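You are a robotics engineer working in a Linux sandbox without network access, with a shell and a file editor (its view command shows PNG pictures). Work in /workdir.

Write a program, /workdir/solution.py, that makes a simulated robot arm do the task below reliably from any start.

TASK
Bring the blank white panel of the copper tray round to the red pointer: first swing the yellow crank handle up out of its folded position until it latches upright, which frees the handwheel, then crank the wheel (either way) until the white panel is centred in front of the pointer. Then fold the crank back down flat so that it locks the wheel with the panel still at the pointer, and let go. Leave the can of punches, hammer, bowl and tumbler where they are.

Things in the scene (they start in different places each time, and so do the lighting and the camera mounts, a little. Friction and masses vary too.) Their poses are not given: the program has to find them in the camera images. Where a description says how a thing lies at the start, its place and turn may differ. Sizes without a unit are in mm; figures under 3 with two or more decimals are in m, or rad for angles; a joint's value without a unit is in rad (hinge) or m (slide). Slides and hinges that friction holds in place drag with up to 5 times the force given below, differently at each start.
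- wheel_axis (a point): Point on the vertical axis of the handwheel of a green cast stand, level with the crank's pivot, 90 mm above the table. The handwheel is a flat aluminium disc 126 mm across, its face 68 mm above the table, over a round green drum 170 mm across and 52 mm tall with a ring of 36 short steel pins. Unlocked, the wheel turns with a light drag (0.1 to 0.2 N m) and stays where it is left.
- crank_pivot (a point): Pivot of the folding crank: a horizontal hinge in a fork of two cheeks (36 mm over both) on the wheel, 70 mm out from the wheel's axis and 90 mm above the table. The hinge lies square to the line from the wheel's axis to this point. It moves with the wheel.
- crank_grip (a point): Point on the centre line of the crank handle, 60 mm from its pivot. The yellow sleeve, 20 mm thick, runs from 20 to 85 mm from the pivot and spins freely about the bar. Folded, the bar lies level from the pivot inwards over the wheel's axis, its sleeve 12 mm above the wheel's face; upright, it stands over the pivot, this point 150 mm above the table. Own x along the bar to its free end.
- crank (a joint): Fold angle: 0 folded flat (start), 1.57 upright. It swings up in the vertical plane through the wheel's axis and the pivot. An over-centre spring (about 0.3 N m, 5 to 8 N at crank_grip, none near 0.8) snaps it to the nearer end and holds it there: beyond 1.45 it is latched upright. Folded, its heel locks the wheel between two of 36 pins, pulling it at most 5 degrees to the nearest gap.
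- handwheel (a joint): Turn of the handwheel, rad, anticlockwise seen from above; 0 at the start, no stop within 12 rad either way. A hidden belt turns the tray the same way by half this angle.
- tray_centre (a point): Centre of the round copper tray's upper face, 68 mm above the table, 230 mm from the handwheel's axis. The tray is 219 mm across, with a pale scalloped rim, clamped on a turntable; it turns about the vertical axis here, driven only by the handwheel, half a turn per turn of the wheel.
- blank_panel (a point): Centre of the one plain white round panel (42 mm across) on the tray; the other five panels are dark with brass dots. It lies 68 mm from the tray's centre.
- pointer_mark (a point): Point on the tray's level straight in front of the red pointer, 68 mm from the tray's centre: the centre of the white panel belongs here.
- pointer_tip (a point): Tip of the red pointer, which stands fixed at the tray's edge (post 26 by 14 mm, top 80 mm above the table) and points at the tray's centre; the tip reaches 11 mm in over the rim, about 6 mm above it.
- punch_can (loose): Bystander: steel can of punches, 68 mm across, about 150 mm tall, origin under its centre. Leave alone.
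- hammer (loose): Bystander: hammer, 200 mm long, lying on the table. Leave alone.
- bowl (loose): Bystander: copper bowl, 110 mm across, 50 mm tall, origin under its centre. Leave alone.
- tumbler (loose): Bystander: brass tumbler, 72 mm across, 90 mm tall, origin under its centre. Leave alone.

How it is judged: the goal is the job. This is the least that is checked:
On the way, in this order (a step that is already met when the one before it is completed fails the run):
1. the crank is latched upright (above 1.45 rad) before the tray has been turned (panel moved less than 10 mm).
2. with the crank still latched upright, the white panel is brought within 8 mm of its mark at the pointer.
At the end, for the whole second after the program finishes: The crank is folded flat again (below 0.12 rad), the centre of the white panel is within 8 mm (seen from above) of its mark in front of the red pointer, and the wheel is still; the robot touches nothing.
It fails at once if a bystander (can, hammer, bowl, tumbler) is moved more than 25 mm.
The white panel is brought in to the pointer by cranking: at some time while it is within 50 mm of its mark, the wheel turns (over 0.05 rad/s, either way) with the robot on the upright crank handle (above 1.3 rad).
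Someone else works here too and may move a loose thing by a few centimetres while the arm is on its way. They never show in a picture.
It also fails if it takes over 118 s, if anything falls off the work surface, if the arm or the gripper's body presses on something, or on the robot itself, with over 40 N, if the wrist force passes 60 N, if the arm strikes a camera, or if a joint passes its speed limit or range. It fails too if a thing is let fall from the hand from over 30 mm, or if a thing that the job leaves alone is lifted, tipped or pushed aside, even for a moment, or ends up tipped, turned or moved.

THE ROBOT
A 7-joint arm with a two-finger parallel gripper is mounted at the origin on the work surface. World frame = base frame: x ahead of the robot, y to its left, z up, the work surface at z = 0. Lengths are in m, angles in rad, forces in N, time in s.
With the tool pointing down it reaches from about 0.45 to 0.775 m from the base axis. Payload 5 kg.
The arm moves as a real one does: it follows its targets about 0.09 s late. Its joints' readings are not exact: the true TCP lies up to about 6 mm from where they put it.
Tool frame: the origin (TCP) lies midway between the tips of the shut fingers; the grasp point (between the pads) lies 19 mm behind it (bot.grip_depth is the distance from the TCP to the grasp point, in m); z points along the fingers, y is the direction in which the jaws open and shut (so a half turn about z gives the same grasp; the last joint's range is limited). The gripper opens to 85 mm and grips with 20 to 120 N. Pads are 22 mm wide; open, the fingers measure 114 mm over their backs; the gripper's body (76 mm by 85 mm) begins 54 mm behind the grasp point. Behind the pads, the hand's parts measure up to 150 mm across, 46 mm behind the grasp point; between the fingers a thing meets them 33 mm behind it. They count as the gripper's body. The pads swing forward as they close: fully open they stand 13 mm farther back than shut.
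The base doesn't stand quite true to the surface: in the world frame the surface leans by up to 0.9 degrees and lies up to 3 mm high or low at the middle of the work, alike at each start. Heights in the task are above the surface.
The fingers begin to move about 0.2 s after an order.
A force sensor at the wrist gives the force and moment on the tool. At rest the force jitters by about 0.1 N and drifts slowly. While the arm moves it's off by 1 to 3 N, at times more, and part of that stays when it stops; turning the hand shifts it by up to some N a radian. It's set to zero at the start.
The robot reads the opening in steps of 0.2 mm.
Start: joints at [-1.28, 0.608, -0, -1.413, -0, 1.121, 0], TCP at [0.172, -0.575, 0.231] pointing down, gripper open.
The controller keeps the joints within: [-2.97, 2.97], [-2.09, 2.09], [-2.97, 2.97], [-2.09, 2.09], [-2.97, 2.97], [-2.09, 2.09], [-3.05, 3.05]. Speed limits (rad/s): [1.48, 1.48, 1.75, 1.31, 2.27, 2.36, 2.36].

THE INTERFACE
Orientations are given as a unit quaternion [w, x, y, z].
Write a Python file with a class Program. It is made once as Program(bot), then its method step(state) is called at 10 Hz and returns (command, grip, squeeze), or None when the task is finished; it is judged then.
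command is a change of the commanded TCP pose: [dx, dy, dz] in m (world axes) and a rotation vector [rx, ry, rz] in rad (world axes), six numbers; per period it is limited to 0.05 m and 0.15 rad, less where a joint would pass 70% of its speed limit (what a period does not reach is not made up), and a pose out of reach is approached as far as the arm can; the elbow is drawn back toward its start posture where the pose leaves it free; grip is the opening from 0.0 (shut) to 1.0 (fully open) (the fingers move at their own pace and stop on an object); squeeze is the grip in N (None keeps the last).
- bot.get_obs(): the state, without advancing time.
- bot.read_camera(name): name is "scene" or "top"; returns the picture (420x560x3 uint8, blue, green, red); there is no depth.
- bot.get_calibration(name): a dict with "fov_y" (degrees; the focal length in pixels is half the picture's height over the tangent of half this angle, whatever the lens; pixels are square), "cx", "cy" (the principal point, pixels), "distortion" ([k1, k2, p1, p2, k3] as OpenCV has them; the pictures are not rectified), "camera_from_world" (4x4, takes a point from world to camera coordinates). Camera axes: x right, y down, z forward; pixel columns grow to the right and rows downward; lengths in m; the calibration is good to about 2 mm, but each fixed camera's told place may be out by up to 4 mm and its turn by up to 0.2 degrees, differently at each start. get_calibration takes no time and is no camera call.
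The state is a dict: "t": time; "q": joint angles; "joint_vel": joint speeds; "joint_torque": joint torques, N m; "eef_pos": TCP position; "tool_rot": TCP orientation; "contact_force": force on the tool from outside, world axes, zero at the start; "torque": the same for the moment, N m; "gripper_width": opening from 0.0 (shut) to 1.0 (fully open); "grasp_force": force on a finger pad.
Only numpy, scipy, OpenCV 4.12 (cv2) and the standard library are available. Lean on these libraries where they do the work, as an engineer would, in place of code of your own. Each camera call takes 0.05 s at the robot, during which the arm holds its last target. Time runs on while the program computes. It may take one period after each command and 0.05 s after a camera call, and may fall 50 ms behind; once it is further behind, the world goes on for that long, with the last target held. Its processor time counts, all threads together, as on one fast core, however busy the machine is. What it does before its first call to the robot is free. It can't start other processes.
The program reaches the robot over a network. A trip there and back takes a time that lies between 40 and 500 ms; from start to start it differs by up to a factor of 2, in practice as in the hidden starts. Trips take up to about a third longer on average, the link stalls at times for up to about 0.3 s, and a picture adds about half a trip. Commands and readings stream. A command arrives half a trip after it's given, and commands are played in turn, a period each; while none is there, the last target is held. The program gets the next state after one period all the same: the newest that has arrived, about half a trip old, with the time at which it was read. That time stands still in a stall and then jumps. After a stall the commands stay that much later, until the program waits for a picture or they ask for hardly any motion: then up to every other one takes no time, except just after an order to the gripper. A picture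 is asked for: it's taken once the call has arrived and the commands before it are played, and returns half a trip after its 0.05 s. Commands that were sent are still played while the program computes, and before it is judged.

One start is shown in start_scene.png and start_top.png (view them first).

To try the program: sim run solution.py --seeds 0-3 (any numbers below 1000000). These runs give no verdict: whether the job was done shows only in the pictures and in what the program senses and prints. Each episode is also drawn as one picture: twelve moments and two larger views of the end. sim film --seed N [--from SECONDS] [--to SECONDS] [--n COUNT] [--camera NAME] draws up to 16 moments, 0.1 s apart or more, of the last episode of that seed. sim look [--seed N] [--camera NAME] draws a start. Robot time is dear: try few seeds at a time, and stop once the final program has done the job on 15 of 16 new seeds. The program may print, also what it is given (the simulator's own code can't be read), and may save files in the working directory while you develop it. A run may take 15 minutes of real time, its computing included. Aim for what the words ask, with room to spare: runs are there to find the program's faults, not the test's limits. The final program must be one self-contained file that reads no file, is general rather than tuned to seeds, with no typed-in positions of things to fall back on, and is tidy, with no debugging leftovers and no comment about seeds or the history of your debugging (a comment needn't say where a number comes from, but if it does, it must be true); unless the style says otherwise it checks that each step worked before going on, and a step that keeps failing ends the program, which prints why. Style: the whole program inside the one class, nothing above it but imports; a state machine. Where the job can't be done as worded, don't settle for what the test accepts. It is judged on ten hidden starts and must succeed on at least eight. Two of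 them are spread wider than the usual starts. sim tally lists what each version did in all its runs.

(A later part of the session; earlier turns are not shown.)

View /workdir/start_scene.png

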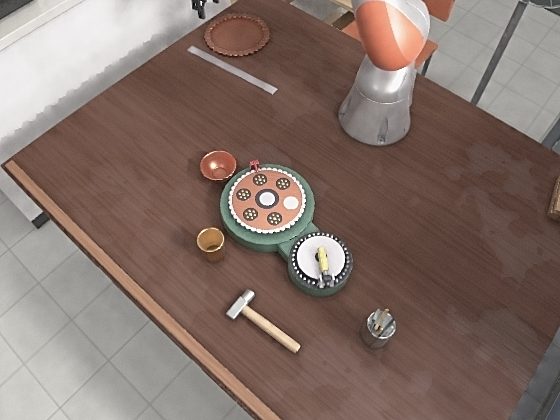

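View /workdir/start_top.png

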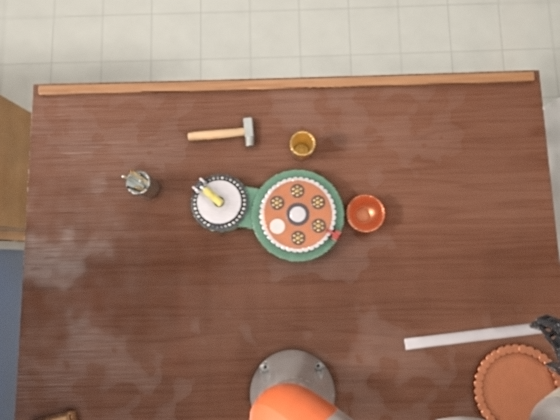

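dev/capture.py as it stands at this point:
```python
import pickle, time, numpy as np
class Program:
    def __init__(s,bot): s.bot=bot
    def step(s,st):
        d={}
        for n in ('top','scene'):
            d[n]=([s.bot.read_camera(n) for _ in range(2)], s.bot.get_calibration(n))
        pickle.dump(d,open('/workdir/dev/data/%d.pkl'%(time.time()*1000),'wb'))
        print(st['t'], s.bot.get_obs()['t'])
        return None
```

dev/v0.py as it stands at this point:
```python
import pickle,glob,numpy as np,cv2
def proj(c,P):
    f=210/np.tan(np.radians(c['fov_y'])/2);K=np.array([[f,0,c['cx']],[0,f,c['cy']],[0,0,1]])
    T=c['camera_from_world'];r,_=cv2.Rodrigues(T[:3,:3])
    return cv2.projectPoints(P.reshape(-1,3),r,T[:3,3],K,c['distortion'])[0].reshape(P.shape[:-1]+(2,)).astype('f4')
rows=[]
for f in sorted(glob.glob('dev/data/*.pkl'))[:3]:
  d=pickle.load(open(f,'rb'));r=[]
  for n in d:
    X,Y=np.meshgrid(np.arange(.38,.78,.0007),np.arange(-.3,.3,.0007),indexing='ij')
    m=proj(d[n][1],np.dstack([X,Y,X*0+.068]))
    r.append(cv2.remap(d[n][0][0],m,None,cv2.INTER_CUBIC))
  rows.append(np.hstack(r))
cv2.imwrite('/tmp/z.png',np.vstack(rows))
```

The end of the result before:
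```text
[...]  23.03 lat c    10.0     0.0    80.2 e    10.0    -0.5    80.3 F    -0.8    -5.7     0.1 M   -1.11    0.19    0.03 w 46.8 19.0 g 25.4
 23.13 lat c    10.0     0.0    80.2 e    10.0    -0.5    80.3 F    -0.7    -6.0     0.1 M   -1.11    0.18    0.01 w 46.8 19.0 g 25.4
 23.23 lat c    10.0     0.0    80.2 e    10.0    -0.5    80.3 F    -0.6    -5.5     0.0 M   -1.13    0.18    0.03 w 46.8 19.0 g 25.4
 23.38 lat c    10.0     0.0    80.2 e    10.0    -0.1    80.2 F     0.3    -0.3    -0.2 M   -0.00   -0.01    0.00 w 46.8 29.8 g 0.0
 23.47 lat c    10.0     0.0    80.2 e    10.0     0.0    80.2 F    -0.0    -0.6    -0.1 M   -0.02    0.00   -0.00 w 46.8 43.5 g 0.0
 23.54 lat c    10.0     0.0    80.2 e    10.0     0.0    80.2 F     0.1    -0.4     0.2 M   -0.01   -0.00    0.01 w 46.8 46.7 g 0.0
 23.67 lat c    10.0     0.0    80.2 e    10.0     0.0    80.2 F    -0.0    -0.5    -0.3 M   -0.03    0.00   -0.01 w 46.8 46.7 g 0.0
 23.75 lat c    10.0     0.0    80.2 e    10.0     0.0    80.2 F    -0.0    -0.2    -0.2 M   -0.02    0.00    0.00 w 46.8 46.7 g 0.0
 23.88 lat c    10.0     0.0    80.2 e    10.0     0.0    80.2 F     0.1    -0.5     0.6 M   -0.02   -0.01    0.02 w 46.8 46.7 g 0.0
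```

```bash
cd /workdir; cat > solution.py <<'E'
import cv2
import numpy as np
from scipy.optimize import least_squares
from scipy.spatial.transform import Rotation


class Program:
    """Raises the crank, winds the white panel to the pointer and folds the crank again.

    A state machine:
        LOOK -> APPROACH -> TOUCH -> GRASP -> RAISE -> REGRIP -> WIND -> CHECK -> FOLD
             -> WITHDRAW -> LOOK -> DONE
    Each state is a generator that yields once per period and returns the next state's name.
    A failed check raises Fault, which leads through RECOVER back to LOOK, or ends the program.

    The cameras place the wheel to several millimetres. The arm is too stiff for that, so the
    rest is gauged by touch, and the arcs are followed with force feedback.
    """

    class Fault(Exception):
        """A step did not work; the message says why."""

    # The stand (m, rad).
    FACE_Z = 0.068
    PIVOT_Z = 0.090
    POINTER_Z = 0.080
    DISC_RADIUS = 0.063
    COPPER_RADIUS = 0.097       # inner edge of the tray's pale rim
    PANEL_RADIUS = 0.021
    PANEL_ORBIT = 0.068
    AXIS_SPACING = 0.230
    THROW = 0.070               # wheel's axis to the crank's pivot
    HANDLE = 0.060              # pivot to the place where the sleeve is held
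    SLEEVE = 0.020
    PIN_PITCH = 2 * np.pi / 36
    BELT = 2.0                  # wheel turns per tray turn

    # The robot (m, N, s).
    PERIOD = 0.1
    STROKE = 0.085
    PAD_HALF_WIDTH = 0.011
    HOLD_DEPTH = 0.012          # the hold point, where the sleeve lies, is this far behind the TCP
    STRADDLE = 0.050            # opening that clears the sleeve
    STRADDLE_SETBACK = 0.003    # how far the fingertips stand back at that opening
    WRIST_LENGTH = 0.30
    WRIST_MIN_REACH = 0.43
    STIFFNESS = 14000.0         # of a contact, as seen from the TCP's reading
    LIGHT_GRIP = 20.0           # lets the sleeve swivel between the pads
    FIRM_GRIP = 40.0
    LATCH_PUSH = 3.0            # keeps the upright crank against its stop
    FORCE_LIMIT = 40.0
    TRAVEL_Z = 0.245

    # The plan.
    RAISED = 1.40               # fold angles at which the spring is left to finish the swing
    LOWERED = 0.08
    PANEL_TOLERANCE = 0.0055
    MAX_FAULTS = 3
    DEADLINE = 108.0
    UP = np.array([0.0, 0.0, 1.0])

    def __init__(self, bot):
        self.bot = bot
        self.states = {
            "LOOK": self.look, "APPROACH": self.approach, "TOUCH": self.touch,
            "GRASP": self.grasp, "RAISE": self.raise_crank, "REGRIP": self.regrip,
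            "WIND": self.wind, "CHECK": self.check, "FOLD": self.fold,
            "WITHDRAW": self.withdraw, "RECOVER": self.recover,
        }
        self.enter("LOOK")
        self.faults = 0
        self.trims = 0
        self.obs = None
        self.tare = np.zeros(3)
        self.opening = self.STROKE
        self.squeeze = self.LIGHT_GRIP

        # The wanted pose, and the TCP pose that the commands sent so far add up to.
        self.hold = self.heading = self.lean = None
        self.sent_pos = self.sent_rot = None
        self.home = None

        # What is known of the stand.
        self.seen = None            # per camera: tray centre, wheel centre, first panel angle
        self.axis = None            # wheel's axis at pivot height, as the arm's readings put it
        self.crank_start = None     # direction from the axis to the pivot at the start
        self.crank = None           # the same now
        self.tray_goal = None       # tray turn from the start that centres the panel
        self.turn = None            # wheel turn still to make
        self.folded = True
        self.wound = False

    # ------------------------------------------------------------------ state machine

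    def enter(self, name):
        self.state = name
        self.action = self.states[name]() if name != "DONE" else None

    def step(self, state):
        self.obs = state
        if self.home is None:
            self.adopt_pose()
            self.home = (self.hold.copy(), self.heading)
        while self.state != "DONE":
            try:
                self.supervise()
                next(self.action)
                return self.command(), self.opening / self.STROKE, self.squeeze
            except StopIteration as finished:
                self.enter(finished.value)
            except self.Fault as fault:
                print(f"{state['t']:.1f} s, {self.state} failed: {fault}")
                self.faults += 1
                if self.state == "RECOVER":
                    print("Giving up: the arm could not get clear.")
                    return None
                self.enter("RECOVER")
        return None

    def supervise(self):
        if self.state == "RECOVER":
            return
        load = np.linalg.norm(self.force())
        self.require(load < self.FORCE_LIMIT, f"{load:.0f} N on the wrist")
        self.require(self.obs["t"] < self.DEADLINE or self.state in ("WITHDRAW", "LOOK"),
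                     "out of time")

    def require(self, condition, complaint):
        if not condition:
            raise self.Fault(complaint)

    # ------------------------------------------------------------------ states

    def look(self):
        """With the arm out of view: survey the stand, and decide what is left to do."""
        yield
        views = {name: self.take_view(name) for name in ("top", "scene")}
        if self.seen is None:
            self.survey(views)
        turned = self.tray_turn(views)
        self.require(turned is not None, "the white panel is not to be seen")
        self.folded = self.find_folded_sleeve(views["top"], self.seen["top"][1]) is not None
        miss = abs(self.wrap(self.tray_goal - turned)) * self.PANEL_ORBIT
        if self.wound and self.folded and miss < self.PANEL_TOLERANCE:
            print(f"Done: crank folded, panel {miss * 1000:.1f} mm from its mark.")
            return "DONE"
        if self.wound and self.state_before_look == "WITHDRAW":
            raise self.Fault(f"panel {miss * 1000:.1f} mm from its mark, "
                             f"crank {'folded' if self.folded else 'not folded'}")
        self.crank = self.crank_start + self.BELT * turned
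        self.turn = self.turn_to_goal(turned)
        return "APPROACH"

    def approach(self):
        """Bring the open fingers over the sleeve; lean the hand if the wheel is near the base."""
        shortfall = self.WRIST_MIN_REACH - (np.linalg.norm(self.axis[:2]) - self.THROW)
        lean = np.arcsin(np.clip(shortfall / self.WRIST_LENGTH, 0.0, 0.3))
        place = self.handle_point(0.0 if self.folded else np.pi / 2)
        self.opening = self.STRADDLE
        yield from self.move([*place[:2], self.TRAVEL_Z], self.heading_along(self.crank),
                             speed=0.28, lean=lean)
        yield from self.move(place + (0.0 if self.folded else 0.002) * self.UP)
        yield from self.arrive()
        return "TOUCH" if self.folded else "REGRIP"

    def touch(self):
        """Lower the fingertips onto the wheel's face, either side of the sleeve, for its height."""
        yield from self.zero_force()
        floor = self.hold[2] - 0.026
        while self.force()[2] < 3.0:
            self.require(self.hold[2] > floor, "the wheel's face was not felt")
            # Never far ahead of the newest reading, so that a late reading costs little force.
            self.hold[2] = max(self.hold[2] - 0.0004, self.held_point()[2] - 0.0016)
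            yield
        face = (self.obs["eef_pos"][2] + self.force()[2] / self.STIFFNESS
                + self.STRADDLE_SETBACK - self.PAD_HALF_WIDTH * np.sin(self.lean))
        self.require(face < self.FACE_Z + 0.012, "the fingers met something above the wheel")
        self.axis[2] = face + self.PIVOT_Z - self.FACE_Z
        yield from self.move(self.handle_point(0.0), speed=0.04)
        yield from self.arrive()
        return "GRASP"

    def grasp(self):
        """Grip the folded sleeve, which also gauges the axis across the crank."""
        hinge = self.level(self.crank + np.pi / 2)
        yield from self.close_on_sleeve(hinge, 0.0)
        self.axis += hinge * ((self.hold - self.axis) @ hinge)
        return "RAISE"

    def raise_crank(self):
        yield from self.swing(0.0, self.RAISED)
        yield from self.release()
        return "REGRIP"

    def regrip(self):
        """Grip the upright sleeve with the jaws radial: its stop gauges the axis along the crank."""
        outward = self.level(self.crank)
        yield from self.move(self.handle_point(np.pi / 2),
                             self.heading_along(self.crank + np.pi / 2))
        yield from self.arrive()
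        yield from self.close_on_sleeve(outward, self.LATCH_PUSH)
        self.axis += outward * ((self.hold - self.axis) @ outward - self.THROW)
        self.squeeze = self.FIRM_GRIP
        self.trims = 0
        return "WIND"

    def wind(self):
        """Crank the wheel, and end with the jaws along the hinge, ready to fold."""
        goal = self.crank + self.turn
        circle = (self.axis + self.HANDLE * self.UP, self.level(0.0), self.level(np.pi / 2),
                  self.THROW)
        if self.lean > 0 and abs(self.turn) > 0.5:
            yield from self.follow_arc(circle, self.crank, self.crank, 0.5, self.LATCH_PUSH,
                                       self.bearing(self.axis))
            yield from self.follow_arc(circle, self.crank, goal, 0.5, self.LATCH_PUSH)
            self.crank = goal
        yield from self.follow_arc(circle, self.crank, goal, 0.5, self.LATCH_PUSH,
                                   self.heading_along(goal))
        self.crank = goal
        self.wound = True
        return "CHECK"

    def check(self):
        """See where the panel has come to, and trim if need be."""
        yield
        turned = self.tray_turn({name: self.take_view(name) for name in self.seen})
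        if turned is None:
            print("The arm hides the panel; it will be checked after folding.")
            return "FOLD"
        self.turn = self.turn_to_goal(turned)
        if abs(self.turn) < 0.25 * self.PIN_PITCH:
            return "FOLD"
        self.trims += 1
        self.require(self.trims <= 3, "the panel does not settle at the pointer")
        return "WIND"

    def fold(self):
        self.squeeze = self.LIGHT_GRIP
        yield from self.pause(4)
        self.axis = self.hold - self.HANDLE * self.UP - self.THROW * self.level(self.crank)
        yield from self.swing(np.pi / 2, self.LOWERED)
        yield from self.release()
        return "WITHDRAW"

    def withdraw(self):
        yield from self.go_home()
        return "LOOK"

    def recover(self):
        """Let go and get clear; then start again from a fresh look, or give up."""
        self.hold = self.held_point()
        self.opening = max(self.opening, self.STRADDLE)
        yield from self.pause(15)
        self.adopt_pose()
        if self.faults >= self.MAX_FAULTS or self.obs["t"] > self.DEADLINE - 10:
            yield from self.move([*self.hold[:2], self.TRAVEL_Z])
            print("Giving up: " + ("too many failures." if self.faults >= self.MAX_FAULTS
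                                   else "no time for another attempt."))
            return "DONE"
        yield from self.go_home()
        return "LOOK"

    # ------------------------------------------------------------------ geometry

    @staticmethod
    def wrap(angle):
        return (angle + np.pi) % (2 * np.pi) - np.pi

    @staticmethod
    def bearing(vector):
        return np.arctan2(vector[1], vector[0])

    @staticmethod
    def unit(angle):
        return np.stack([np.cos(angle), np.sin(angle)], axis=-1)

    def level(self, angle):
        return np.append(self.unit(angle), 0.0)

    def heading_along(self, direction):
        """Of the two headings along a line, the one that points away from the base."""
        away = self.bearing(self.axis)
        return away + self.wrap(2 * (direction - away)) / 2

    def handle_point(self, fold):
        return (self.axis + (self.THROW - self.HANDLE * np.cos(fold)) * self.level(self.crank)
                + self.HANDLE * np.sin(fold) * self.UP)

    def turn_to_goal(self, turned):
        """The shorter wheel turn to the gap between pins that best centres the panel."""
        wheel = self.BELT * turned
        goal = wheel + self.BELT * self.wrap(self.tray_goal - turned)
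        return round(goal / self.PIN_PITCH) * self.PIN_PITCH - wheel

    # ------------------------------------------------------------------ readings and commands

    def force(self):
        return np.asarray(self.obs["contact_force"]) - self.tare

    def width(self):
        return self.obs["gripper_width"] * self.STROKE

    def tool_rotation(self):
        return Rotation.from_quat(np.roll(self.obs["tool_rot"], -1))

    def held_point(self):
        return self.obs["eef_pos"] - self.HOLD_DEPTH * self.tool_rotation().apply(self.UP)

    def unloaded_point(self, push=0.0):
        """Where the hold point would press with just the given force.

        Position and force come from one reading, so a servo on this stays stable however
        old the reading is.
        """
        return self.held_point() + (self.force() + push) / self.STIFFNESS

    def adopt_pose(self):
        """Take the pose of the resting arm as both the wanted and the commanded one."""
        self.sent_pos, self.sent_rot = np.array(self.obs["eef_pos"]), self.tool_rotation()
        self.hold = self.held_point()
        heading, self.lean, _ = self.sent_rot.as_euler("ZYX")
        self.heading = self.bearing(self.hold) + self.wrap(heading - self.bearing(self.hold))

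    def command(self):
        rot = Rotation.from_euler("ZYX", [self.heading, self.lean, np.pi])
        pos = self.hold + self.HOLD_DEPTH * rot.apply(self.UP)
        change = np.concatenate([pos - self.sent_pos, (rot * self.sent_rot.inv()).as_rotvec()])
        self.sent_pos, self.sent_rot = pos, rot
        return change

    # ------------------------------------------------------------------ motion

    def pause(self, periods):
        for _ in range(periods):
            yield

    def wait_for(self, condition, complaint, periods=30):
        for _ in range(periods):
            if condition():
                return
            yield
        raise self.Fault(complaint)

    def ramp(self, duration):
        """Shares of the way, one per period, at an even pace with a soft start and end."""
        count = int(np.ceil(duration / self.PERIOD)) + 4
        pace = np.minimum(np.minimum(np.arange(1, count + 1), np.arange(count, 0, -1)), 5)
        return np.cumsum(pace) / pace.sum()

    def move(self, point, heading=None, speed=0.10, lean=None):
        """A free move, round the base rather than straight past it."""
        def cylindrical(p, *rest):
            return np.array([np.hypot(p[0], p[1]), self.bearing(p), p[2], *rest])

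        start = cylindrical(self.hold, self.heading, self.lean)
        span = cylindrical(point, self.heading if heading is None else heading,
                           self.lean if lean is None else lean) - start
        length = np.linalg.norm(span[:3] * [1.0, start[0], 1.0])
        for share in self.ramp(max(length / speed, np.abs(span[3:]).max() / 0.8)):
            radius, azimuth, z, self.heading, self.lean = start + share * span
            self.hold = np.append(radius * self.unit(azimuth), z)
            yield

    def at_target(self, tolerance):
        return (np.linalg.norm(self.obs["eef_pos"] - self.sent_pos) < tolerance
                and (self.tool_rotation() * self.sent_rot.inv()).magnitude() < 0.01
                and np.abs(self.obs["joint_vel"]).max() < 0.02)

    def arrive(self):
        yield from self.wait_for(lambda: self.at_target(0.0007), "the arm did not reach its target")

    def go_home(self):
        yield from self.move([*self.hold[:2], self.TRAVEL_Z])
        yield from self.move(*self.home, speed=0.28, lean=0.0)

    def zero_force(self):
        readings = []
        for _ in range(3):
            yield
            readings.append(self.obs["contact_force"])
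        self.tare = np.mean(readings, axis=0)

    def holding_sleeve(self):
        return abs(self.width() - self.SLEEVE) < 0.004 and self.obs["grasp_force"] > 8.0

    def release(self):
        self.opening = self.STRADDLE
        yield from self.wait_for(lambda: self.width() > self.STRADDLE - 0.002,
                                 "the fingers did not open")

    def close_on_sleeve(self, across, push):
        """Close slowly until a pad is felt, centre the hand on the sleeve, then grip it."""
        yield from self.zero_force()
        self.squeeze = self.LIGHT_GRIP
        start = self.hold.copy()
        while abs(self.force() @ across) < 2.0 and self.width() > self.SLEEVE + 0.001:
            self.opening = max(self.opening - 0.001, self.width() - 0.006)
            yield
        gap = max(self.width() - self.SLEEVE, 0.0) / 2
        shift = (self.unloaded_point() - start) @ across + gap * np.sign(self.force() @ across)
        self.require(abs(shift) < 0.014, "the fingers did not straddle the sleeve")
        yield from self.move(start + shift * across, speed=0.03)
        self.opening = 0.0
        yield from self.wait_for(self.holding_sleeve, "no sleeve between the fingers")
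        calm = 0
        for _ in range(50):
            self.hold += 0.4 * across * ((self.unloaded_point(push * across) - self.hold) @ across)
            calm = calm + 1 if abs(self.force() @ across + push) < 1.5 else 0
            if calm >= 4:
                return
            yield
        raise self.Fault("the sleeve gives no firm resistance")

    def swing(self, start, end):
        """Swing the crank about its hinge; the sleeve swivels between the pads."""
        outward = self.level(self.crank)
        arc = (self.axis + self.THROW * outward, -outward, self.UP, self.HANDLE)
        yield from self.follow_arc(arc, start, end, 0.35, 0.0)

    def follow_arc(self, arc, start, end, rate, push, heading=None):
        """Carry the sleeve along an arc, giving way to forces across it."""
        centre, e1, e2, radius = arc
        normal = np.cross(e1, e2)

        def offsets(point):
            x, y, z = np.array([e1, e2, normal]) @ (point - centre)
            return np.array([np.hypot(x, y) - radius, z])

        offset = offsets(self.hold)
        first_heading = self.heading
        spin = 0.0 if heading is None else heading - first_heading
        shares = self.ramp(max(abs(end - start) / rate, abs(spin) / 0.6))
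        for count, share in enumerate(np.append(shares, np.ones(30))):
            if count > len(shares) and self.at_target(0.0025):
                return
            self.require(self.holding_sleeve(), "the sleeve slipped from the fingers")
            spoke = self.held_point() - centre
            spoke -= normal * (spoke @ normal)
            wanted = offsets(self.unloaded_point(push * spoke / np.linalg.norm(spoke)))
            offset += 0.3 * (wanted - offset)
            self.require(np.abs(offset).max() < 0.015, "the handle left its arc")
            angle = start + share * (end - start)
            self.hold = (centre + offset[1] * normal
                         + (radius + offset[0]) * (np.cos(angle) * e1 + np.sin(angle) * e2))
            self.heading = first_heading + share * spin
            yield
        raise self.Fault("the handle did not reach the end of its arc")

    # ------------------------------------------------------------------ vision

    def take_view(self, name):
        return self.bot.read_camera(name).astype(np.float32), self.bot.get_calibration(name)

    def survey(self, views):
        """Find tray, wheel, panel, pointer and crank. Angles come from the top camera."""
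        seen = {name: self.find_stand(view) for name, view in views.items()}
        self.require(seen["top"] is not None, "the stand was not found")
        tray, wheel, panel = seen["top"]
        seen = {name: found for name, found in seen.items()
                if found is not None and np.linalg.norm(found[1] - wheel) < 0.02}
        pointer = self.find_pointer(views["top"], tray)
        self.require(pointer is not None, "the red pointer was not found")
        self.crank_start = self.find_folded_sleeve(views["top"], wheel)
        self.require(self.crank_start is not None, "the folded crank was not found")
        self.tray_goal = self.wrap(pointer - panel)
        self.axis = np.append(np.mean([found[1] for found in seen.values()], axis=0), self.PIVOT_Z)
        self.seen = seen

    def tray_turn(self, views):
        """The tray's turn since the start, from the first camera that sees the panel, or None."""
        for name, (tray, _, first_angle) in self.seen.items():
            angle = self.find_panel(views[name], tray)
            if angle is not None:
                return self.wrap(angle - first_angle)
        return None

    def sample(self, view, xy, z):
        """The picture's colours at a 2-D array of world points at height z."""
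        image, cal = view
        focal = image.shape[0] / 2 / np.tan(np.radians(cal["fov_y"]) / 2)
        matrix = np.array([[focal, 0, cal["cx"]], [0, focal, cal["cy"]], [0, 0, 1]])
        pose = np.asarray(cal["camera_from_world"], float)
        points = np.column_stack([xy.reshape(-1, 2), np.full(xy.size // 2, z)])
        pixels, _ = cv2.projectPoints(points, cv2.Rodrigues(pose[:3, :3])[0], pose[:3, 3].copy(),
                                      matrix, np.asarray(cal["distortion"], float))
        return cv2.remap(image, pixels.reshape(xy.shape).astype(np.float32), None, cv2.INTER_CUBIC)

    def sample_ring(self, view, centre, radii, z, degrees):
        angles = np.radians(np.arange(0, 360, degrees))
        return angles, self.sample(view, centre + self.unit(angles)[:, None] * radii[:, None], z)

    @staticmethod
    def grid(half_size, pitch):
        steps = np.arange(-round(half_size / pitch), round(half_size / pitch) + 1) * pitch
        return np.dstack(np.meshgrid(steps, steps, indexing="ij"))

    @staticmethod
    def redness(colours):
        return (colours[..., 2] - colours[..., 1]) / (np.abs(colours).sum(-1) + 30)

    @staticmethod
    def whiteness(colours):
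        return colours.min(-1)

    def find_stand(self, view):
        """(tray centre, wheel centre, panel angle), or None."""
        def match(feature, template):
            score = cv2.matchTemplate(feature, template.astype(np.float32), cv2.TM_CCOEFF_NORMED)
            return np.pad(score, len(template) // 2).ravel()

        table = self.grid(0.6, 0.004) + [0.6, 0.0]
        colours = self.sample(view, table, self.FACE_Z)
        places = table.reshape(-1, 2)

        # The tray is a copper ring inside a green one, the wheel a pale disc on a dark ground.
        r = np.linalg.norm(self.grid(0.132, 0.004), axis=-1)
        rings = 1.0 * ((r > 0.034) & (r < self.COPPER_RADIUS)) - ((r > 0.110) & (r < 0.132))
        tray = places[match(self.redness(colours), rings).argmax()]
        r = np.linalg.norm(self.grid(0.084, 0.004), axis=-1)
        score = match(self.whiteness(colours), r < self.DISC_RADIUS)
        score[np.abs(np.linalg.norm(places - tray, axis=1) - self.AXIS_SPACING) > 0.015] = -1

        wheel = self.fit_circle(view, places[score.argmax()], self.DISC_RADIUS, self.whiteness)
        tray = self.fit_circle(view, tray, self.COPPER_RADIUS, self.redness)
        if wheel is None or tray is None:
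            return None
        panel = self.find_panel(view, tray)
        return None if panel is None else (tray, wheel, panel)

    def fit_circle(self, view, centre, radius, feature, min_share=0.6):
        """Centre of the circle of about this radius at which the feature drops, or None."""
        for span in (0.008, 0.005):
            radii = radius + np.arange(-span, span, 0.0004)
            angles, colours = self.sample_ring(view, centre, radii, self.FACE_Z, 3.0)
            slope = np.gradient(cv2.GaussianBlur(feature(colours), (0, 0), 2.5, sigmaY=0.5), axis=1)
            edge = centre + self.unit(angles) * radii[slope.argmin(axis=1), None]
            fit = least_squares(lambda c: np.linalg.norm(edge - c[:2], axis=1) - c[2],
                                [*centre, radius], loss="cauchy", f_scale=0.0007)
            centre = fit.x[:2]
        sound = abs(fit.x[2] - radius) < 0.0025 and np.mean(np.abs(fit.fun) < 0.0015) > min_share
        return centre if sound else None

    def find_panel(self, view, tray):
        """Direction of the white panel from the tray's centre, or None."""
        radii = self.PANEL_ORBIT + np.linspace(-0.008, 0.008, 9)
        angles, colours = self.sample_ring(view, tray, radii, self.FACE_Z, 1.0)
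        white = self.whiteness(colours).mean(axis=1)
        inside = np.min([np.roll(white, k) for k in (-13, -6, 0, 6, 13)], axis=0)
        beside = np.maximum(np.roll(white, -23), np.roll(white, 23))
        guess = tray + self.PANEL_ORBIT * self.unit(angles[(inside - beside).argmax()])
        centre = self.fit_circle(view, guess, self.PANEL_RADIUS, self.whiteness, min_share=0.85)
        if centre is None or abs(np.linalg.norm(centre - tray) - self.PANEL_ORBIT) > 0.003:
            return None
        return self.bearing(centre - tray)

    def find_pointer(self, view, tray):
        """Direction of the red post from the tray's centre, or None."""
        angles, colours = self.sample_ring(view, tray, np.arange(0.113, 0.127, 0.001),
                                           self.POINTER_Z, 0.5)
        blue, green, red = np.moveaxis(colours, -1, 0)
        score = (red - green - np.abs(green - blue)).mean(axis=1)
        best = np.sum([np.roll(score, k) for k in range(-12, 13)], axis=0).argmax()
        near = np.arange(best - 25, best + 26) % len(angles)
        low, high = np.percentile(score[near], 15), score[near].max()
        if high - low < 30:
            return None
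        weights = np.clip((score[near] - low) / (high - low) - 0.25, 0.0, 0.5)
        return self.bearing(weights @ self.unit(angles[near]))

    def find_folded_sleeve(self, view, wheel):
        """Direction from the axis to the pivot if the sleeve lies flat over the wheel, or None."""
        patch = self.grid(0.066, 0.001)
        colours = self.sample(view, wheel + patch, self.PIVOT_Z)
        yellow = colours[..., 1:].min(-1) - colours[..., 0]
        yellow[np.linalg.norm(patch, axis=-1) > 0.060] = 0
        mask = yellow > max(0.45 * np.percentile(yellow, 98), 25)
        count, labels, stats, _ = cv2.connectedComponentsWithStats(mask.astype(np.uint8))
        if count < 2 or stats[1:, cv2.CC_STAT_AREA].max() < 500:
            return None
        points = patch[labels == 1 + stats[1:, cv2.CC_STAT_AREA].argmax()]
        middle = points.mean(axis=0)
        spreads, axes = np.linalg.eigh(np.cov(points.T))
        along = axes[:, 1] * np.sign(axes[:, 1] @ middle)
        flat = np.sqrt(12 * spreads[1]) > 0.058 and 0.012 < along @ middle < 0.023
        return self.bearing(along) if flat else None
E
python3 - <<'E'
s=open('/workdir/solution.py').read()
s=s.replace('''if self.wound and self.state_before_look == "WITHDRAW":
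            raise self.Fault(f"panel {miss * 1000:.1f} mm from its mark, "
                             f"crank {'folded' if self.folded else 'not folded'}")
''','''if self.expect_done:
            raise self.Fault(f"panel {miss * 1000:.1f} mm from its mark, "
                             f"crank {'folded' if self.folded else 'not folded'}")
''')
s=s.replace('''        self.wound = False
''','''        self.wound = False
        self.expect_done = False
''')
s=s.replace('''    def withdraw(self):
''','''    def withdraw(self):
        self.expect_done = True
''')
s=s.replace('''        self.hold = self.held_point()
        self.opening = max''','''        self.expect_done = False
        self.hold = self.held_point()
        self.opening = max''')
open('/workdir/solution.py','w').write(s)
E
cat > dev/mk.py <<'E'
# builds an instrumented copy of the solution
import sys
s=open('/workdir/solution.py').read().replace('class Program:','class Base:')
s+='''
import pickle,time
class Program(Base):
    def __init__(s,bot):
        s.log=[];s.ims=[];s.id='%d'%(time.time()*1000%1e8);s.peak=0;super().__init__(bot)
    def enter(s,n):
        if getattr(s,'obs',None) is not None:
            print('%5.1f %s->%s peak %.0f'%(s.obs['t'],s.state,n,s.peak),None if s.axis is None else (s.axis*1e3).round(1),'turn',None if s.turn is None else round(np.degrees(s.turn),1),'lean %.2f'%s.lean, s.id if s.state=='LOOK' else '')
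        s.peak=0
        super().enter(n)
    def take_view(s,n):
        v=super().take_view(n);s.ims.append((s.state,n,v[0].astype('u1'),v[1]));return v
    def step(s,st):
        r=super().step(st); s.peak=max(s.peak,np.linalg.norm(s.force()))
        s.log.append(dict(st,state=s.state,hold=s.hold.copy(),held=s.held_point(),F=s.force(),axis=None if s.axis is None else s.axis.copy(),crank=s.crank,op=s.opening))
        if r is None: pickle.dump((s.log,s.ims),open('/workdir/dev/logs/%s.pkl'%s.id,'wb'))
        return r
'''
for a in sys.argv[1:]: s+=open(a).read()
open('/workdir/dev/inst.py','w').write(s)
E
mkdir -p dev/logs; python3 dev/mk.py
cat > dev/vt.py <<'E'
import sys,pickle,glob,numpy as np,time
sys.path.insert(0,'/workdir')
from solution import Program
for f in sorted(glob.glob('dev/data/*.pkl')):
    d=pickle.load(open(f,'rb'))
    for k in (0,1):
        p=Program(None);t=time.time();v={n:(d[n][0][k].astype('f4'),d[n][1]) for n in d};p.survey(v)
        print(list(p.seen),p.axis.round(4),np.degrees([p.tray_goal,p.crank_start]+[x[2] for x in p.seen.values()]).round(1),round(time.time()-t,2))
E
python3 dev/vt.py
```

```text
['top', 'scene'] [0.554 0.122 0.09 ] [158.8  60.4  61.4  61.7] 0.24
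['top', 'scene'] [0.554 0.122 0.09 ] [158.7  60.5  61.5  61.7] 0.16
['top', 'scene'] [0.5577 0.1368 0.09  ] [108.7  50.6 114.  114.8] 0.17
['top', 'scene'] [0.5577 0.1368 0.09  ] [108.7  50.5 114.  114.8] 0.16
['top', 'scene'] [0.5496 0.1145 0.09  ] [-159.6   49.5   87.1   88.4] 0.16
['top', 'scene'] [0.5496 0.1145 0.09  ] [-159.7   49.4   87.1   88.4] 0.17
['top', 'scene'] [0.4284 0.257  0.09  ] [163.1  85.8 123.1 124.1] 0.24
['top', 'scene'] [0.4284 0.257  0.09  ] [163.   85.9 123.2 124.1] 0.2
['top', 'scene'] [0.4581 0.0544 0.09  ] [135.3  66.  122.6 123.3] 0.16
['top', 'scene'] [0.4581 0.0544 0.09  ] [135.3  65.9 122.5 123.3] 0.2
['top', 'scene'] [0.5595 0.2109 0.09  ] [ 91.8  52.9 135.3 136.7] 0.21
['top', 'scene'] [0.5596 0.2109 0.09  ] [ 91.8  52.9 135.4 136.7] 0.18
['top', 'scene'] [0.5007 0.061  0.09  ] [-171.    47.2   17.3   17.4] 0.25
['top', 'scene'] [0.5007 0.061  0.09  ] [-171.    47.2   17.4   17.5] 0.28
['top', 'scene'] [0.5593 0.1606 0.09  ] [176.1  45.  117.2 118.1] 0.16
['top', 'scene'] [0.5592 0.1607 0.09  ] [176.1  44.9 117.2 118.1] 0.16
['top', 'scene'] [0.531  0.1496 0.09  ] [-140.9   68.4   46.9   47.6] 0.16
['top', 'scene'] [0.531  0.1496 0.09  ] [-140.6   68.5   46.7   47.6] 0.16
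['top', 'scene'] [0.5308 0.0081 0.09  ] [-67.3  37.4   4.7   3.9] 0.21
['top', 'scene'] [0.5308 0.0081 0.09  ] [-67.3  37.3   4.8   3.9] 0.2
['top', 'scene'] [0.5412 0.1228 0.09  ] [-130.9   30.4   52.    52.3] 0.16
['top', 'scene'] [0.5412 0.1228 0.09  ] [-131.    30.5   52.1   52.2] 0.18
['top', 'scene'] [0.5955 0.018  0.09  ] [ 75.8  27.5 120.1 121.4] 0.2
['top', 'scene'] [0.5955 0.018  0.09  ] [ 75.8  27.5 120.2 121.4] 0.17
```

```bash
cd /workdir; cat > dev/show.py <<'E'
import sys,pickle,glob,numpy as np,os
f=sorted(glob.glob('/workdir/dev/logs/*.pkl'),key=os.path.getmtime)[-1] if sys.argv[1]=='-' else '/workdir/dev/logs/%s.pkl'%sys.argv[1]
log,_=pickle.load(open(f,'rb'));k=int(sys.argv[2])
for l in log[::k]:
    if l['state'] not in sys.argv[3:]: continue
    a=l['crank']
    if l['state']=='WIND': d=l['held']-l['axis'];a=np.arctan2(d[1],d[0])
    u=np.array([np.cos(a),np.sin(a),0]);B=np.array([u,[-u[1],u[0],0],[0,0,1]])
    g=lambda v,k=1,p=1:' '.join('%6.*f'%(p,x*k) for x in v)
    print('%6.2f %-6s a %6.1f c %s e %s F %s w %.1f %.1f g %.0f'%(l['t'],l['state'],np.degrees(a),g(B@(l['hold']-l['axis']),1e3),g(B@(l['held']-l['axis']),1e3),g(B@l['F']),l['op']*1e3,l['gripper_width']*85,l['grasp_force']))
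E
sim run dev/inst.py --seeds 0; python3 dev/show.py - 3 GRASP RAISE REGRIP WIND FOLD
```

```text
seed 0: ran (57.73 s, 0.14 s of it while the program computed)
  peaks (forces smoothed over 0.04 s; joint_speed as a share of its limit): {'wrist_N': 47.94, 'joint_speed': 0.3}
  printed:
      0.0 LOOK->APPROACH peak 0 [549.6 114.5  90. ] turn -320.0 lean 0.00 17148209
    9.7 s, APPROACH failed: the arm did not reach its target
      9.7 APPROACH->RECOVER peak 5 [549.6 114.5  90. ] turn -320.0 lean 0.00 
     16.7 RECOVER->LOOK peak 2 [549.6 114.5  90. ] turn -320.0 lean 0.00 
     16.8 LOOK->APPROACH peak 3 [549.6 114.5  90. ] turn -319.8 lean 0.00 17148209
     26.1 APPROACH->TOUCH peak 3 [549.6 114.5  90. ] turn -319.8 lean 0.00 
    31.2 s, TOUCH failed: 42 N on the wrist
     31.2 TOUCH->RECOVER peak 35 [549.6 114.5  93.3] turn -319.8 lean 0.00 
     38.3 RECOVER->LOOK peak 42 [549.6 114.5  93.3] turn -319.8 lean 0.00 
     38.4 LOOK->APPROACH peak 2 [549.6 114.5  93.3] turn -319.6 lean 0.00 17148209
     47.7 APPROACH->TOUCH peak 2 [549.6 114.5  93.3] turn -319.6 lean 0.00 
    52.5 s, TOUCH failed: 49 N on the wrist
     52.5 TOUCH->RECOVER peak 39 [549.6 114.5  93.6] turn -319.6 lean 0.00 
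    Giving up: too many failures.
     56.1 RECOVER->DONE peak 49 [549.6 114.5  93.6] turn -319.6 lean 0.00 
seed 0 drawn, picture: /workdir/pics/film_14_0.png
1 run
```

```bash
cd /workdir; python3 dev/show.py - 1 APPROACH TOUCH RECOVER | awk '($1>5.5&&$1<10)||($1>28.5&&$1<32)'; python3 -c "
import pickle,glob,numpy as np
np.set_printoptions(precision=4,suppress=True)
log,_=pickle.load(open(glob.glob('dev/logs/*')[0],'rb'))
for l in log[75:95:3]: print(l['t'],l['joint_vel'],l['tool_rot'])"
```

```text
  5.53 APPROACH a   49.5 c   10.0    0.0   87.2 e   10.0   -0.0  135.5 F   -1.9   -0.2    0.9 w 50.0 50.0 g 0
  5.58 APPROACH a   49.5 c   10.0    0.0   77.5 e   10.1   -0.0  130.1 F   -1.8    0.4    0.4 w 50.0 50.0 g 0
  5.73 APPROACH a   49.5 c   10.0    0.0   67.8 e   10.0   -0.0  115.6 F   -1.4   -0.5    1.1 w 50.0 50.0 g 0
  5.83 APPROACH a   49.5 c   10.0    0.0   58.1 e   10.0   -0.0  105.9 F   -1.5   -0.3   -0.3 w 50.0 50.0 g 0
  5.92 APPROACH a   49.5 c   10.0    0.0   48.4 e   10.0   -0.0   97.9 F   -1.6   -0.5    0.3 w 50.0 50.0 g 0
  6.03 APPROACH a   49.5 c   10.0    0.0   38.8 e   10.1   -0.0   86.6 F   -1.3   -0.0    0.1 w 50.0 50.0 g 0
  6.13 APPROACH a   49.5 c   10.0    0.0   29.1 e   10.0   -0.0   76.9 F   -2.1    0.3   -0.0 w 50.0 50.0 g 0
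  6.22 APPROACH a   49.5 c   10.0    0.0   19.4 e   10.0   -0.0   68.8 F   -2.4   -0.5    0.2 w 50.0 50.0 g 0
  6.33 APPROACH a   49.5 c   10.0    0.0   11.6 e   10.0   -0.0   58.3 F   -2.2    0.2    0.7 w 50.0 50.0 g 0
  6.42 APPROACH a   49.5 c   10.0    0.0    5.8 e   10.0   -0.0   48.6 F   -2.0    0.7   -0.5 w 50.0 50.0 g 0
  6.49 APPROACH a   49.5 c   10.0    0.0    1.9 e   10.0   -0.0   42.2 F   -1.9    0.5   -0.5 w 50.0 50.0 g 0
  6.62 APPROACH a   49.5 c   10.0    0.0    0.0 e   10.0   -0.0   29.2 F   -1.9    0.5    0.2 w 50.0 50.0 g 0
  6.73 APPROACH a   49.5 c   10.0    0.0    0.0 e   10.0    0.0   19.1 F   -1.9   -0.1   -0.2 w 50.0 50.0 g 0
  6.83 APPROACH a   49.5 c   10.0    0.0    0.0 e   10.0    0.0   12.1 F   -1.2   -0.3   -0.4 w 50.0 50.0 g 0
  6.92 APPROACH a   49.5 c   10.0    0.0    0.0 e   10.0    0.0    6.2 F   -1.5    0.7   -0.1 w 50.0 50.0 g 0
  7.03 APPROACH a   49.5 c   10.0    0.0    0.0 e   10.0    0.0    2.1 F   -1.9   -0.5   -0.7 w 50.0 50.0 g 0
  7.13 APPROACH a   49.5 c   10.0    0.0    0.0 e   10.0    0.0    0.2 F   -1.6    0.5   -0.2 w 50.0 50.0 g 0
  7.20 APPROACH a   49.5 c   10.0    0.0    0.0 e   10.0    0.0    0.0 F   -1.2    0.4   -0.0 w 50.0 50.0 g 0
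  7.28 APPROACH a   49.5 c   10.0    0.0    0.0 e   10.0    0.0   -0.0 F   -1.2    0.3   -0.1 w 50.0 50.0 g 0
  7.43 APPROACH a   49.5 c   10.0    0.0    0.0 e   10.0    0.0   -0.0 F   -1.3    0.2    0.1 w 50.0 50.0 g 0
  7.53 APPROACH a   49.5 c   10.0    0.0    0.0 e   10.0    0.0   -0.0 F   -1.3    0.3   -0.0 w 50.0 50.0 g 0
  7.62 APPROACH a   49.5 c   10.0    0.0    0.0 e   10.0    0.0   -0.0 F   -1.3    0.3   -0.2 w 50.0 50.0 g 0
  7.71 APPROACH a   49.5 c   10.0    0.0    0.0 e   10.0    0.0   -0.0 F   -1.4    0.3    0.1 w 50.0 50.0 g 0
  7.81 APPROACH a   49.5 c   10.0    0.0    0.0 e   10.0    0.0   -0.0 F   -1.3    0.1   -0.2 w 50.0 50.0 g 0
  7.91 APPROACH a   49.5 c   10.0    0.0    0.0 e   10.0    0.0   -0.0 F   -1.4    0.2   -0.1 w 50.0 50.0 g 0
  7.97 APPROACH a   49.5 c   10.0    0.0    0.0 e   10.0    0.0   -0.0 F   -1.4    0.3   -0.1 w 50.0 50.0 g 0
  8.13 APPROACH a   49.5 c   10.0    0.0    0.0 e   10.0   -0.0   -0.0 F   -1.2   -0.0   -0.3 w 50.0 50.0 g 0
  8.22 APPROACH a   49.5 c   10.0    0.0    0.0 e   10.0    0.0   -0.0 F   -1.3    0.0    0.2 w 50.0 50.0 g 0
  8.33 APPROACH a   49.5 c   10.0    0.0    0.0 e   10.0    0.0   -0.0 F   -1.4   -0.1   -0.1 w 50.0 50.0 g 0
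  8.43 APPROACH a   49.5 c   10.0    0.0    0.0 e   10.0    0.0   -0.0 F   -1.4    0.2    0.0 w 50.0 50.0 g 0
  8.53 APPROACH a   49.5 c   10.0    0.0    0.0 e   10.0    0.0   -0.0 F   -1.4    0.3    0.1 w 50.0 50.0 g 0
  8.63 APPROACH a   49.5 c   10.0    0.0    0.0 e   10.0    0.0   -0.0 F   -1.2    0.1   -0.2 w 50.0 50.0 g 0
  8.73 APPROACH a   49.5 c   10.0    0.0    0.0 e   10.0    0.0   -0.0 F   -1.1    0.0    0.1 w 50.0 50.0 g 0
  8.83 APPROACH a   49.5 c   10.0    0.0    0.0 e   10.0    0.0   -0.0 F   -1.4    0.2    0.1 w 50.0 50.0 g 0
  8.92 APPROACH a   49.5 c   10.0    0.0    0.0 e   10.0    0.0   -0.0 F   -1.4    0.2    0.0 w 50.0 50.0 g 0
  9.02 APPROACH a   49.5 c   10.0    0.0    0.0 e   10.0    0.0   -0.0 F   -1.2    0.2    0.2 w 50.0 50.0 g 0
  9.11 APPROACH a   49.5 c   10.0    0.0    0.0 e   10.0    0.0   -0.0 F   -1.5    0.2    0.1 w 50.0 50.0 g 0
  9.23 APPROACH a   49.5 c   10.0    0.0    0.0 e   10.0    0.0   -0.0 F   -1.4    0.2    0.1 w 50.0 50.0 g 0
  9.32 APPROACH a   49.5 c   10.0    0.0    0.0 e   10.0    0.0   -0.0 F   -1.3    0.3    0.0 w 50.0 50.0 g 0
  9.42 APPROACH a   49.5 c   10.0    0.0    0.0 e   10.0    0.0   -0.0 F   -1.3    0.2   -0.1 w 50.0 50.0 g 0
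  9.49 APPROACH a   49.5 c   10.0    0.0    0.0 e   10.0    0.0   -0.0 F   -1.4    0.2   -0.1 w 50.0 50.0 g 0
  9.63 APPROACH a   49.5 c   10.0    0.0    0.0 e   10.0    0.0   -0.0 F   -1.2    0.2    0.0 w 50.0 50.0 g 0
  9.71 RECOVER a   49.5 c   10.0    0.0   -0.0 e   10.0    0.0   -0.0 F   -1.2    0.2   -0.0 w 50.0 50.0 g 0
  9.82 RECOVER a   49.5 c   10.0    0.0   -0.0 e   10.0   -0.0   -0.0 F   -1.2    0.2   -0.0 w 50.0 50.0 g 0
  9.93 RECOVER a   49.5 c   10.0    0.0   -0.0 e   10.0   -0.0   -0.0 F   -1.1   -0.1   -0.1 w 50.0 50.0 g 0
 28.72 TOUCH  a   49.3 c   10.0    0.0   -5.6 e   10.0    0.0   -4.6 F    0.4   -0.1    0.3 w 50.0 50.0 g 0
 28.81 TOUCH  a   49.3 c   10.0    0.0   -6.0 e   10.0    0.0   -4.8 F    0.5    0.1    0.4 w 50.0 50.0 g 0
 28.90 TOUCH  a   49.3 c   10.0    0.0   -6.4 e   10.0   -0.0   -4.9 F    0.1   -0.1    0.3 w 50.0 50.0 g 0
 28.98 TOUCH  a   49.3 c   10.0    0.0   -6.6 e   10.0   -0.0   -5.0 F    0.4   -0.0    0.2 w 50.0 50.0 g 0
 29.10 TOUCH  a   49.3 c   10.0    0.0   -6.8 e   10.0    0.0   -5.2 F    0.0    0.1    0.2 w 50.0 50.0 g 0
 29.16 TOUCH  a   49.3 c   10.0    0.0   -6.8 e   10.0   -0.0   -5.2 F    0.2   -0.5    0.5 w 50.0 50.0 g 0
 29.32 TOUCH  a   49.3 c   10.0    0.0   -7.2 e   10.0   -0.0   -5.7 F    0.1   -0.1    0.4 w 50.0 50.0 g 0
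 29.41 TOUCH  a   49.3 c   10.0    0.0   -7.6 e   10.0   -0.0   -6.1 F   -0.2   -0.2    0.5 w 50.0 50.0 g 0
 29.48 TOUCH  a   49.3 c   10.0    0.0   -8.0 e   10.0   -0.0   -6.5 F    0.2   -0.2    0.1 w 50.0 50.0 g 0
 29.61 TOUCH  a   49.3 c   10.0    0.0   -8.4 e   10.0    0.0   -6.8 F    0.2    0.0   -0.1 w 50.0 50.0 g 0
 29.71 TOUCH  a   49.3 c   10.0    0.0   -8.5 e   10.0   -0.0   -6.9 F    0.2   -0.1    0.1 w 50.0 50.0 g 0
 29.80 TOUCH  a   49.3 c   10.0    0.0   -8.9 e   10.0   -0.0   -7.3 F    0.0    0.3    0.3 w 50.0 50.0 g 0
 29.92 TOUCH  a   49.3 c   10.0    0.0   -9.3 e   10.0    0.0   -7.8 F    0.3    0.3    0.1 w 50.0 50.0 g 0
 29.98 TOUCH  a   49.3 c   10.0    0.0   -9.6 e   10.0    0.0   -8.0 F    0.4    0.4    0.2 w 50.0 50.0 g 0
 30.07 TOUCH  a   49.3 c   10.0    0.0   -9.9 e   10.0    0.0   -8.3 F    0.1   -0.1    0.4 w 50.0 50.0 g 0
 30.15 TOUCH  a   49.3 c   10.0    0.0  -10.1 e   10.0    0.0   -8.5 F   -0.2   -0.0    0.5 w 50.0 50.0 g 0
 30.15 TOUCH  a   49.3 c   10.0    0.0  -10.1 e   10.0    0.0   -8.5 F   -0.2   -0.0    0.5 w 50.0 50.0 g 0
 30.42 TOUCH  a   49.3 c   10.0    0.0  -10.5 e   10.0    0.0   -9.4 F    0.3   -0.3    0.1 w 50.0 50.0 g 0
 30.50 TOUCH  a   49.3 c   10.0    0.0  -10.9 e   10.0    0.0   -9.6 F    0.3   -0.3    0.2 w 50.0 50.0 g 0
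 30.62 TOUCH  a   49.3 c   10.0    0.0  -11.3 e   10.0    0.0   -9.9 F    0.2   -0.1    0.6 w 50.0 50.0 g 0
 30.70 TOUCH  a   49.3 c   10.0    0.0  -11.6 e   10.0    0.0  -10.0 F    0.2   -0.0    0.3 w 50.0 50.0 g 0
 30.81 TOUCH  a   49.3 c   10.0    0.0  -11.7 e   10.0   -0.0  -10.1 F    0.0    0.1    0.8 w 50.0 50.0 g 0
 30.88 TOUCH  a   49.3 c   10.0    0.0  -14.3 e   10.0   -0.0  -13.5 F   -1.1    0.6    7.6 w 50.0 50.0 g 4
 30.98 TOUCH  a   49.3 c   10.0    0.0  -12.8 e   10.0   -0.0  -13.7 F   -3.9    2.3   19.3 w 50.0 50.0 g 9
 31.12 TOUCH  a   49.3 c   10.0    0.0  -10.5 e   10.2   -0.1  -13.8 F   -5.8    3.9   33.9 w 50.0 50.0 g 17
 31.20 RECOVER a   49.3 c   10.2   -0.1  -13.9 e   10.2   -0.1  -13.9 F   -6.8    4.9   41.5 w 50.0 50.0 g 21
 31.32 RECOVER a   49.3 c   10.2   -0.1  -13.9 e   10.2   -0.1  -13.9 F   -6.8    4.8   39.3 w 50.0 50.0 g 19
 31.41 RECOVER a   49.3 c   10.2   -0.1  -13.9 e   10.2   -0.1  -13.6 F   -2.8    2.2   16.9 w 50.0 50.0 g 8
 31.52 RECOVER a   49.3 c   10.2   -0.1  -13.9 e   10.0   -0.0  -12.8 F   -0.1    0.1    0.1 w 50.0 50.0 g 0
 31.57 RECOVER a   49.3 c   10.2   -0.1  -13.9 e   10.0    0.0  -11.7 F   -0.7    0.2    0.8 w 50.0 50.0 g 0
 31.72 RECOVER a   49.3 c   10.2   -0.1  -13.9 e   10.2   -0.1  -13.3 F    0.3    0.2   -0.6 w 50.0 50.0 g 0
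 31.76 RECOVER a   49.3 c   10.2   -0.1  -13.9 e   10.2   -0.0  -13.6 F   -2.6    1.6   14.7 w 50.0 50.0 g 7
 31.82 RECOVER a   49.3 c   10.2   -0.1  -13.9 e   10.2   -0.1  -13.6 F   -3.0    1.7   14.5 w 50.0 50.0 g 7
8.4333 [ 0.0226 -0.0004 -0.0294  0.0005  0.0294 -0.0011 -0.0223] [ 0.      0.9081  0.4188 -0.    ]
8.7333 [ 0.019  -0.0019 -0.0291 -0.001   0.0298 -0.0034 -0.0194] [ 0.      0.9081  0.4188 -0.    ]
9.0167 [ 0.0152 -0.001  -0.0243 -0.0016  0.0253  0.0004 -0.0185] [ 0.      0.9081  0.4188 -0.    ]
9.325 [ 0.0142 -0.0021 -0.0229 -0.0023  0.0206  0.0012 -0.0127] [ 0.      0.9081  0.4188 -0.    ]
9.6333 [ 0.0139 -0.0006 -0.0221  0.0022  0.0194 -0.0011 -0.0168] [ 0.      0.9081  0.4188 -0.    ]
9.925 [ 0.0131 -0.0004 -0.0213  0.0005  0.0165  0.     -0.0146] [ 0.      0.9081  0.4188 -0.    ]
10.2333 [ 0.0091 -0.0015 -0.0188 -0.0008  0.0164  0.0001 -0.015 ] [ 0.      0.9081  0.4188 -0.    ]
```

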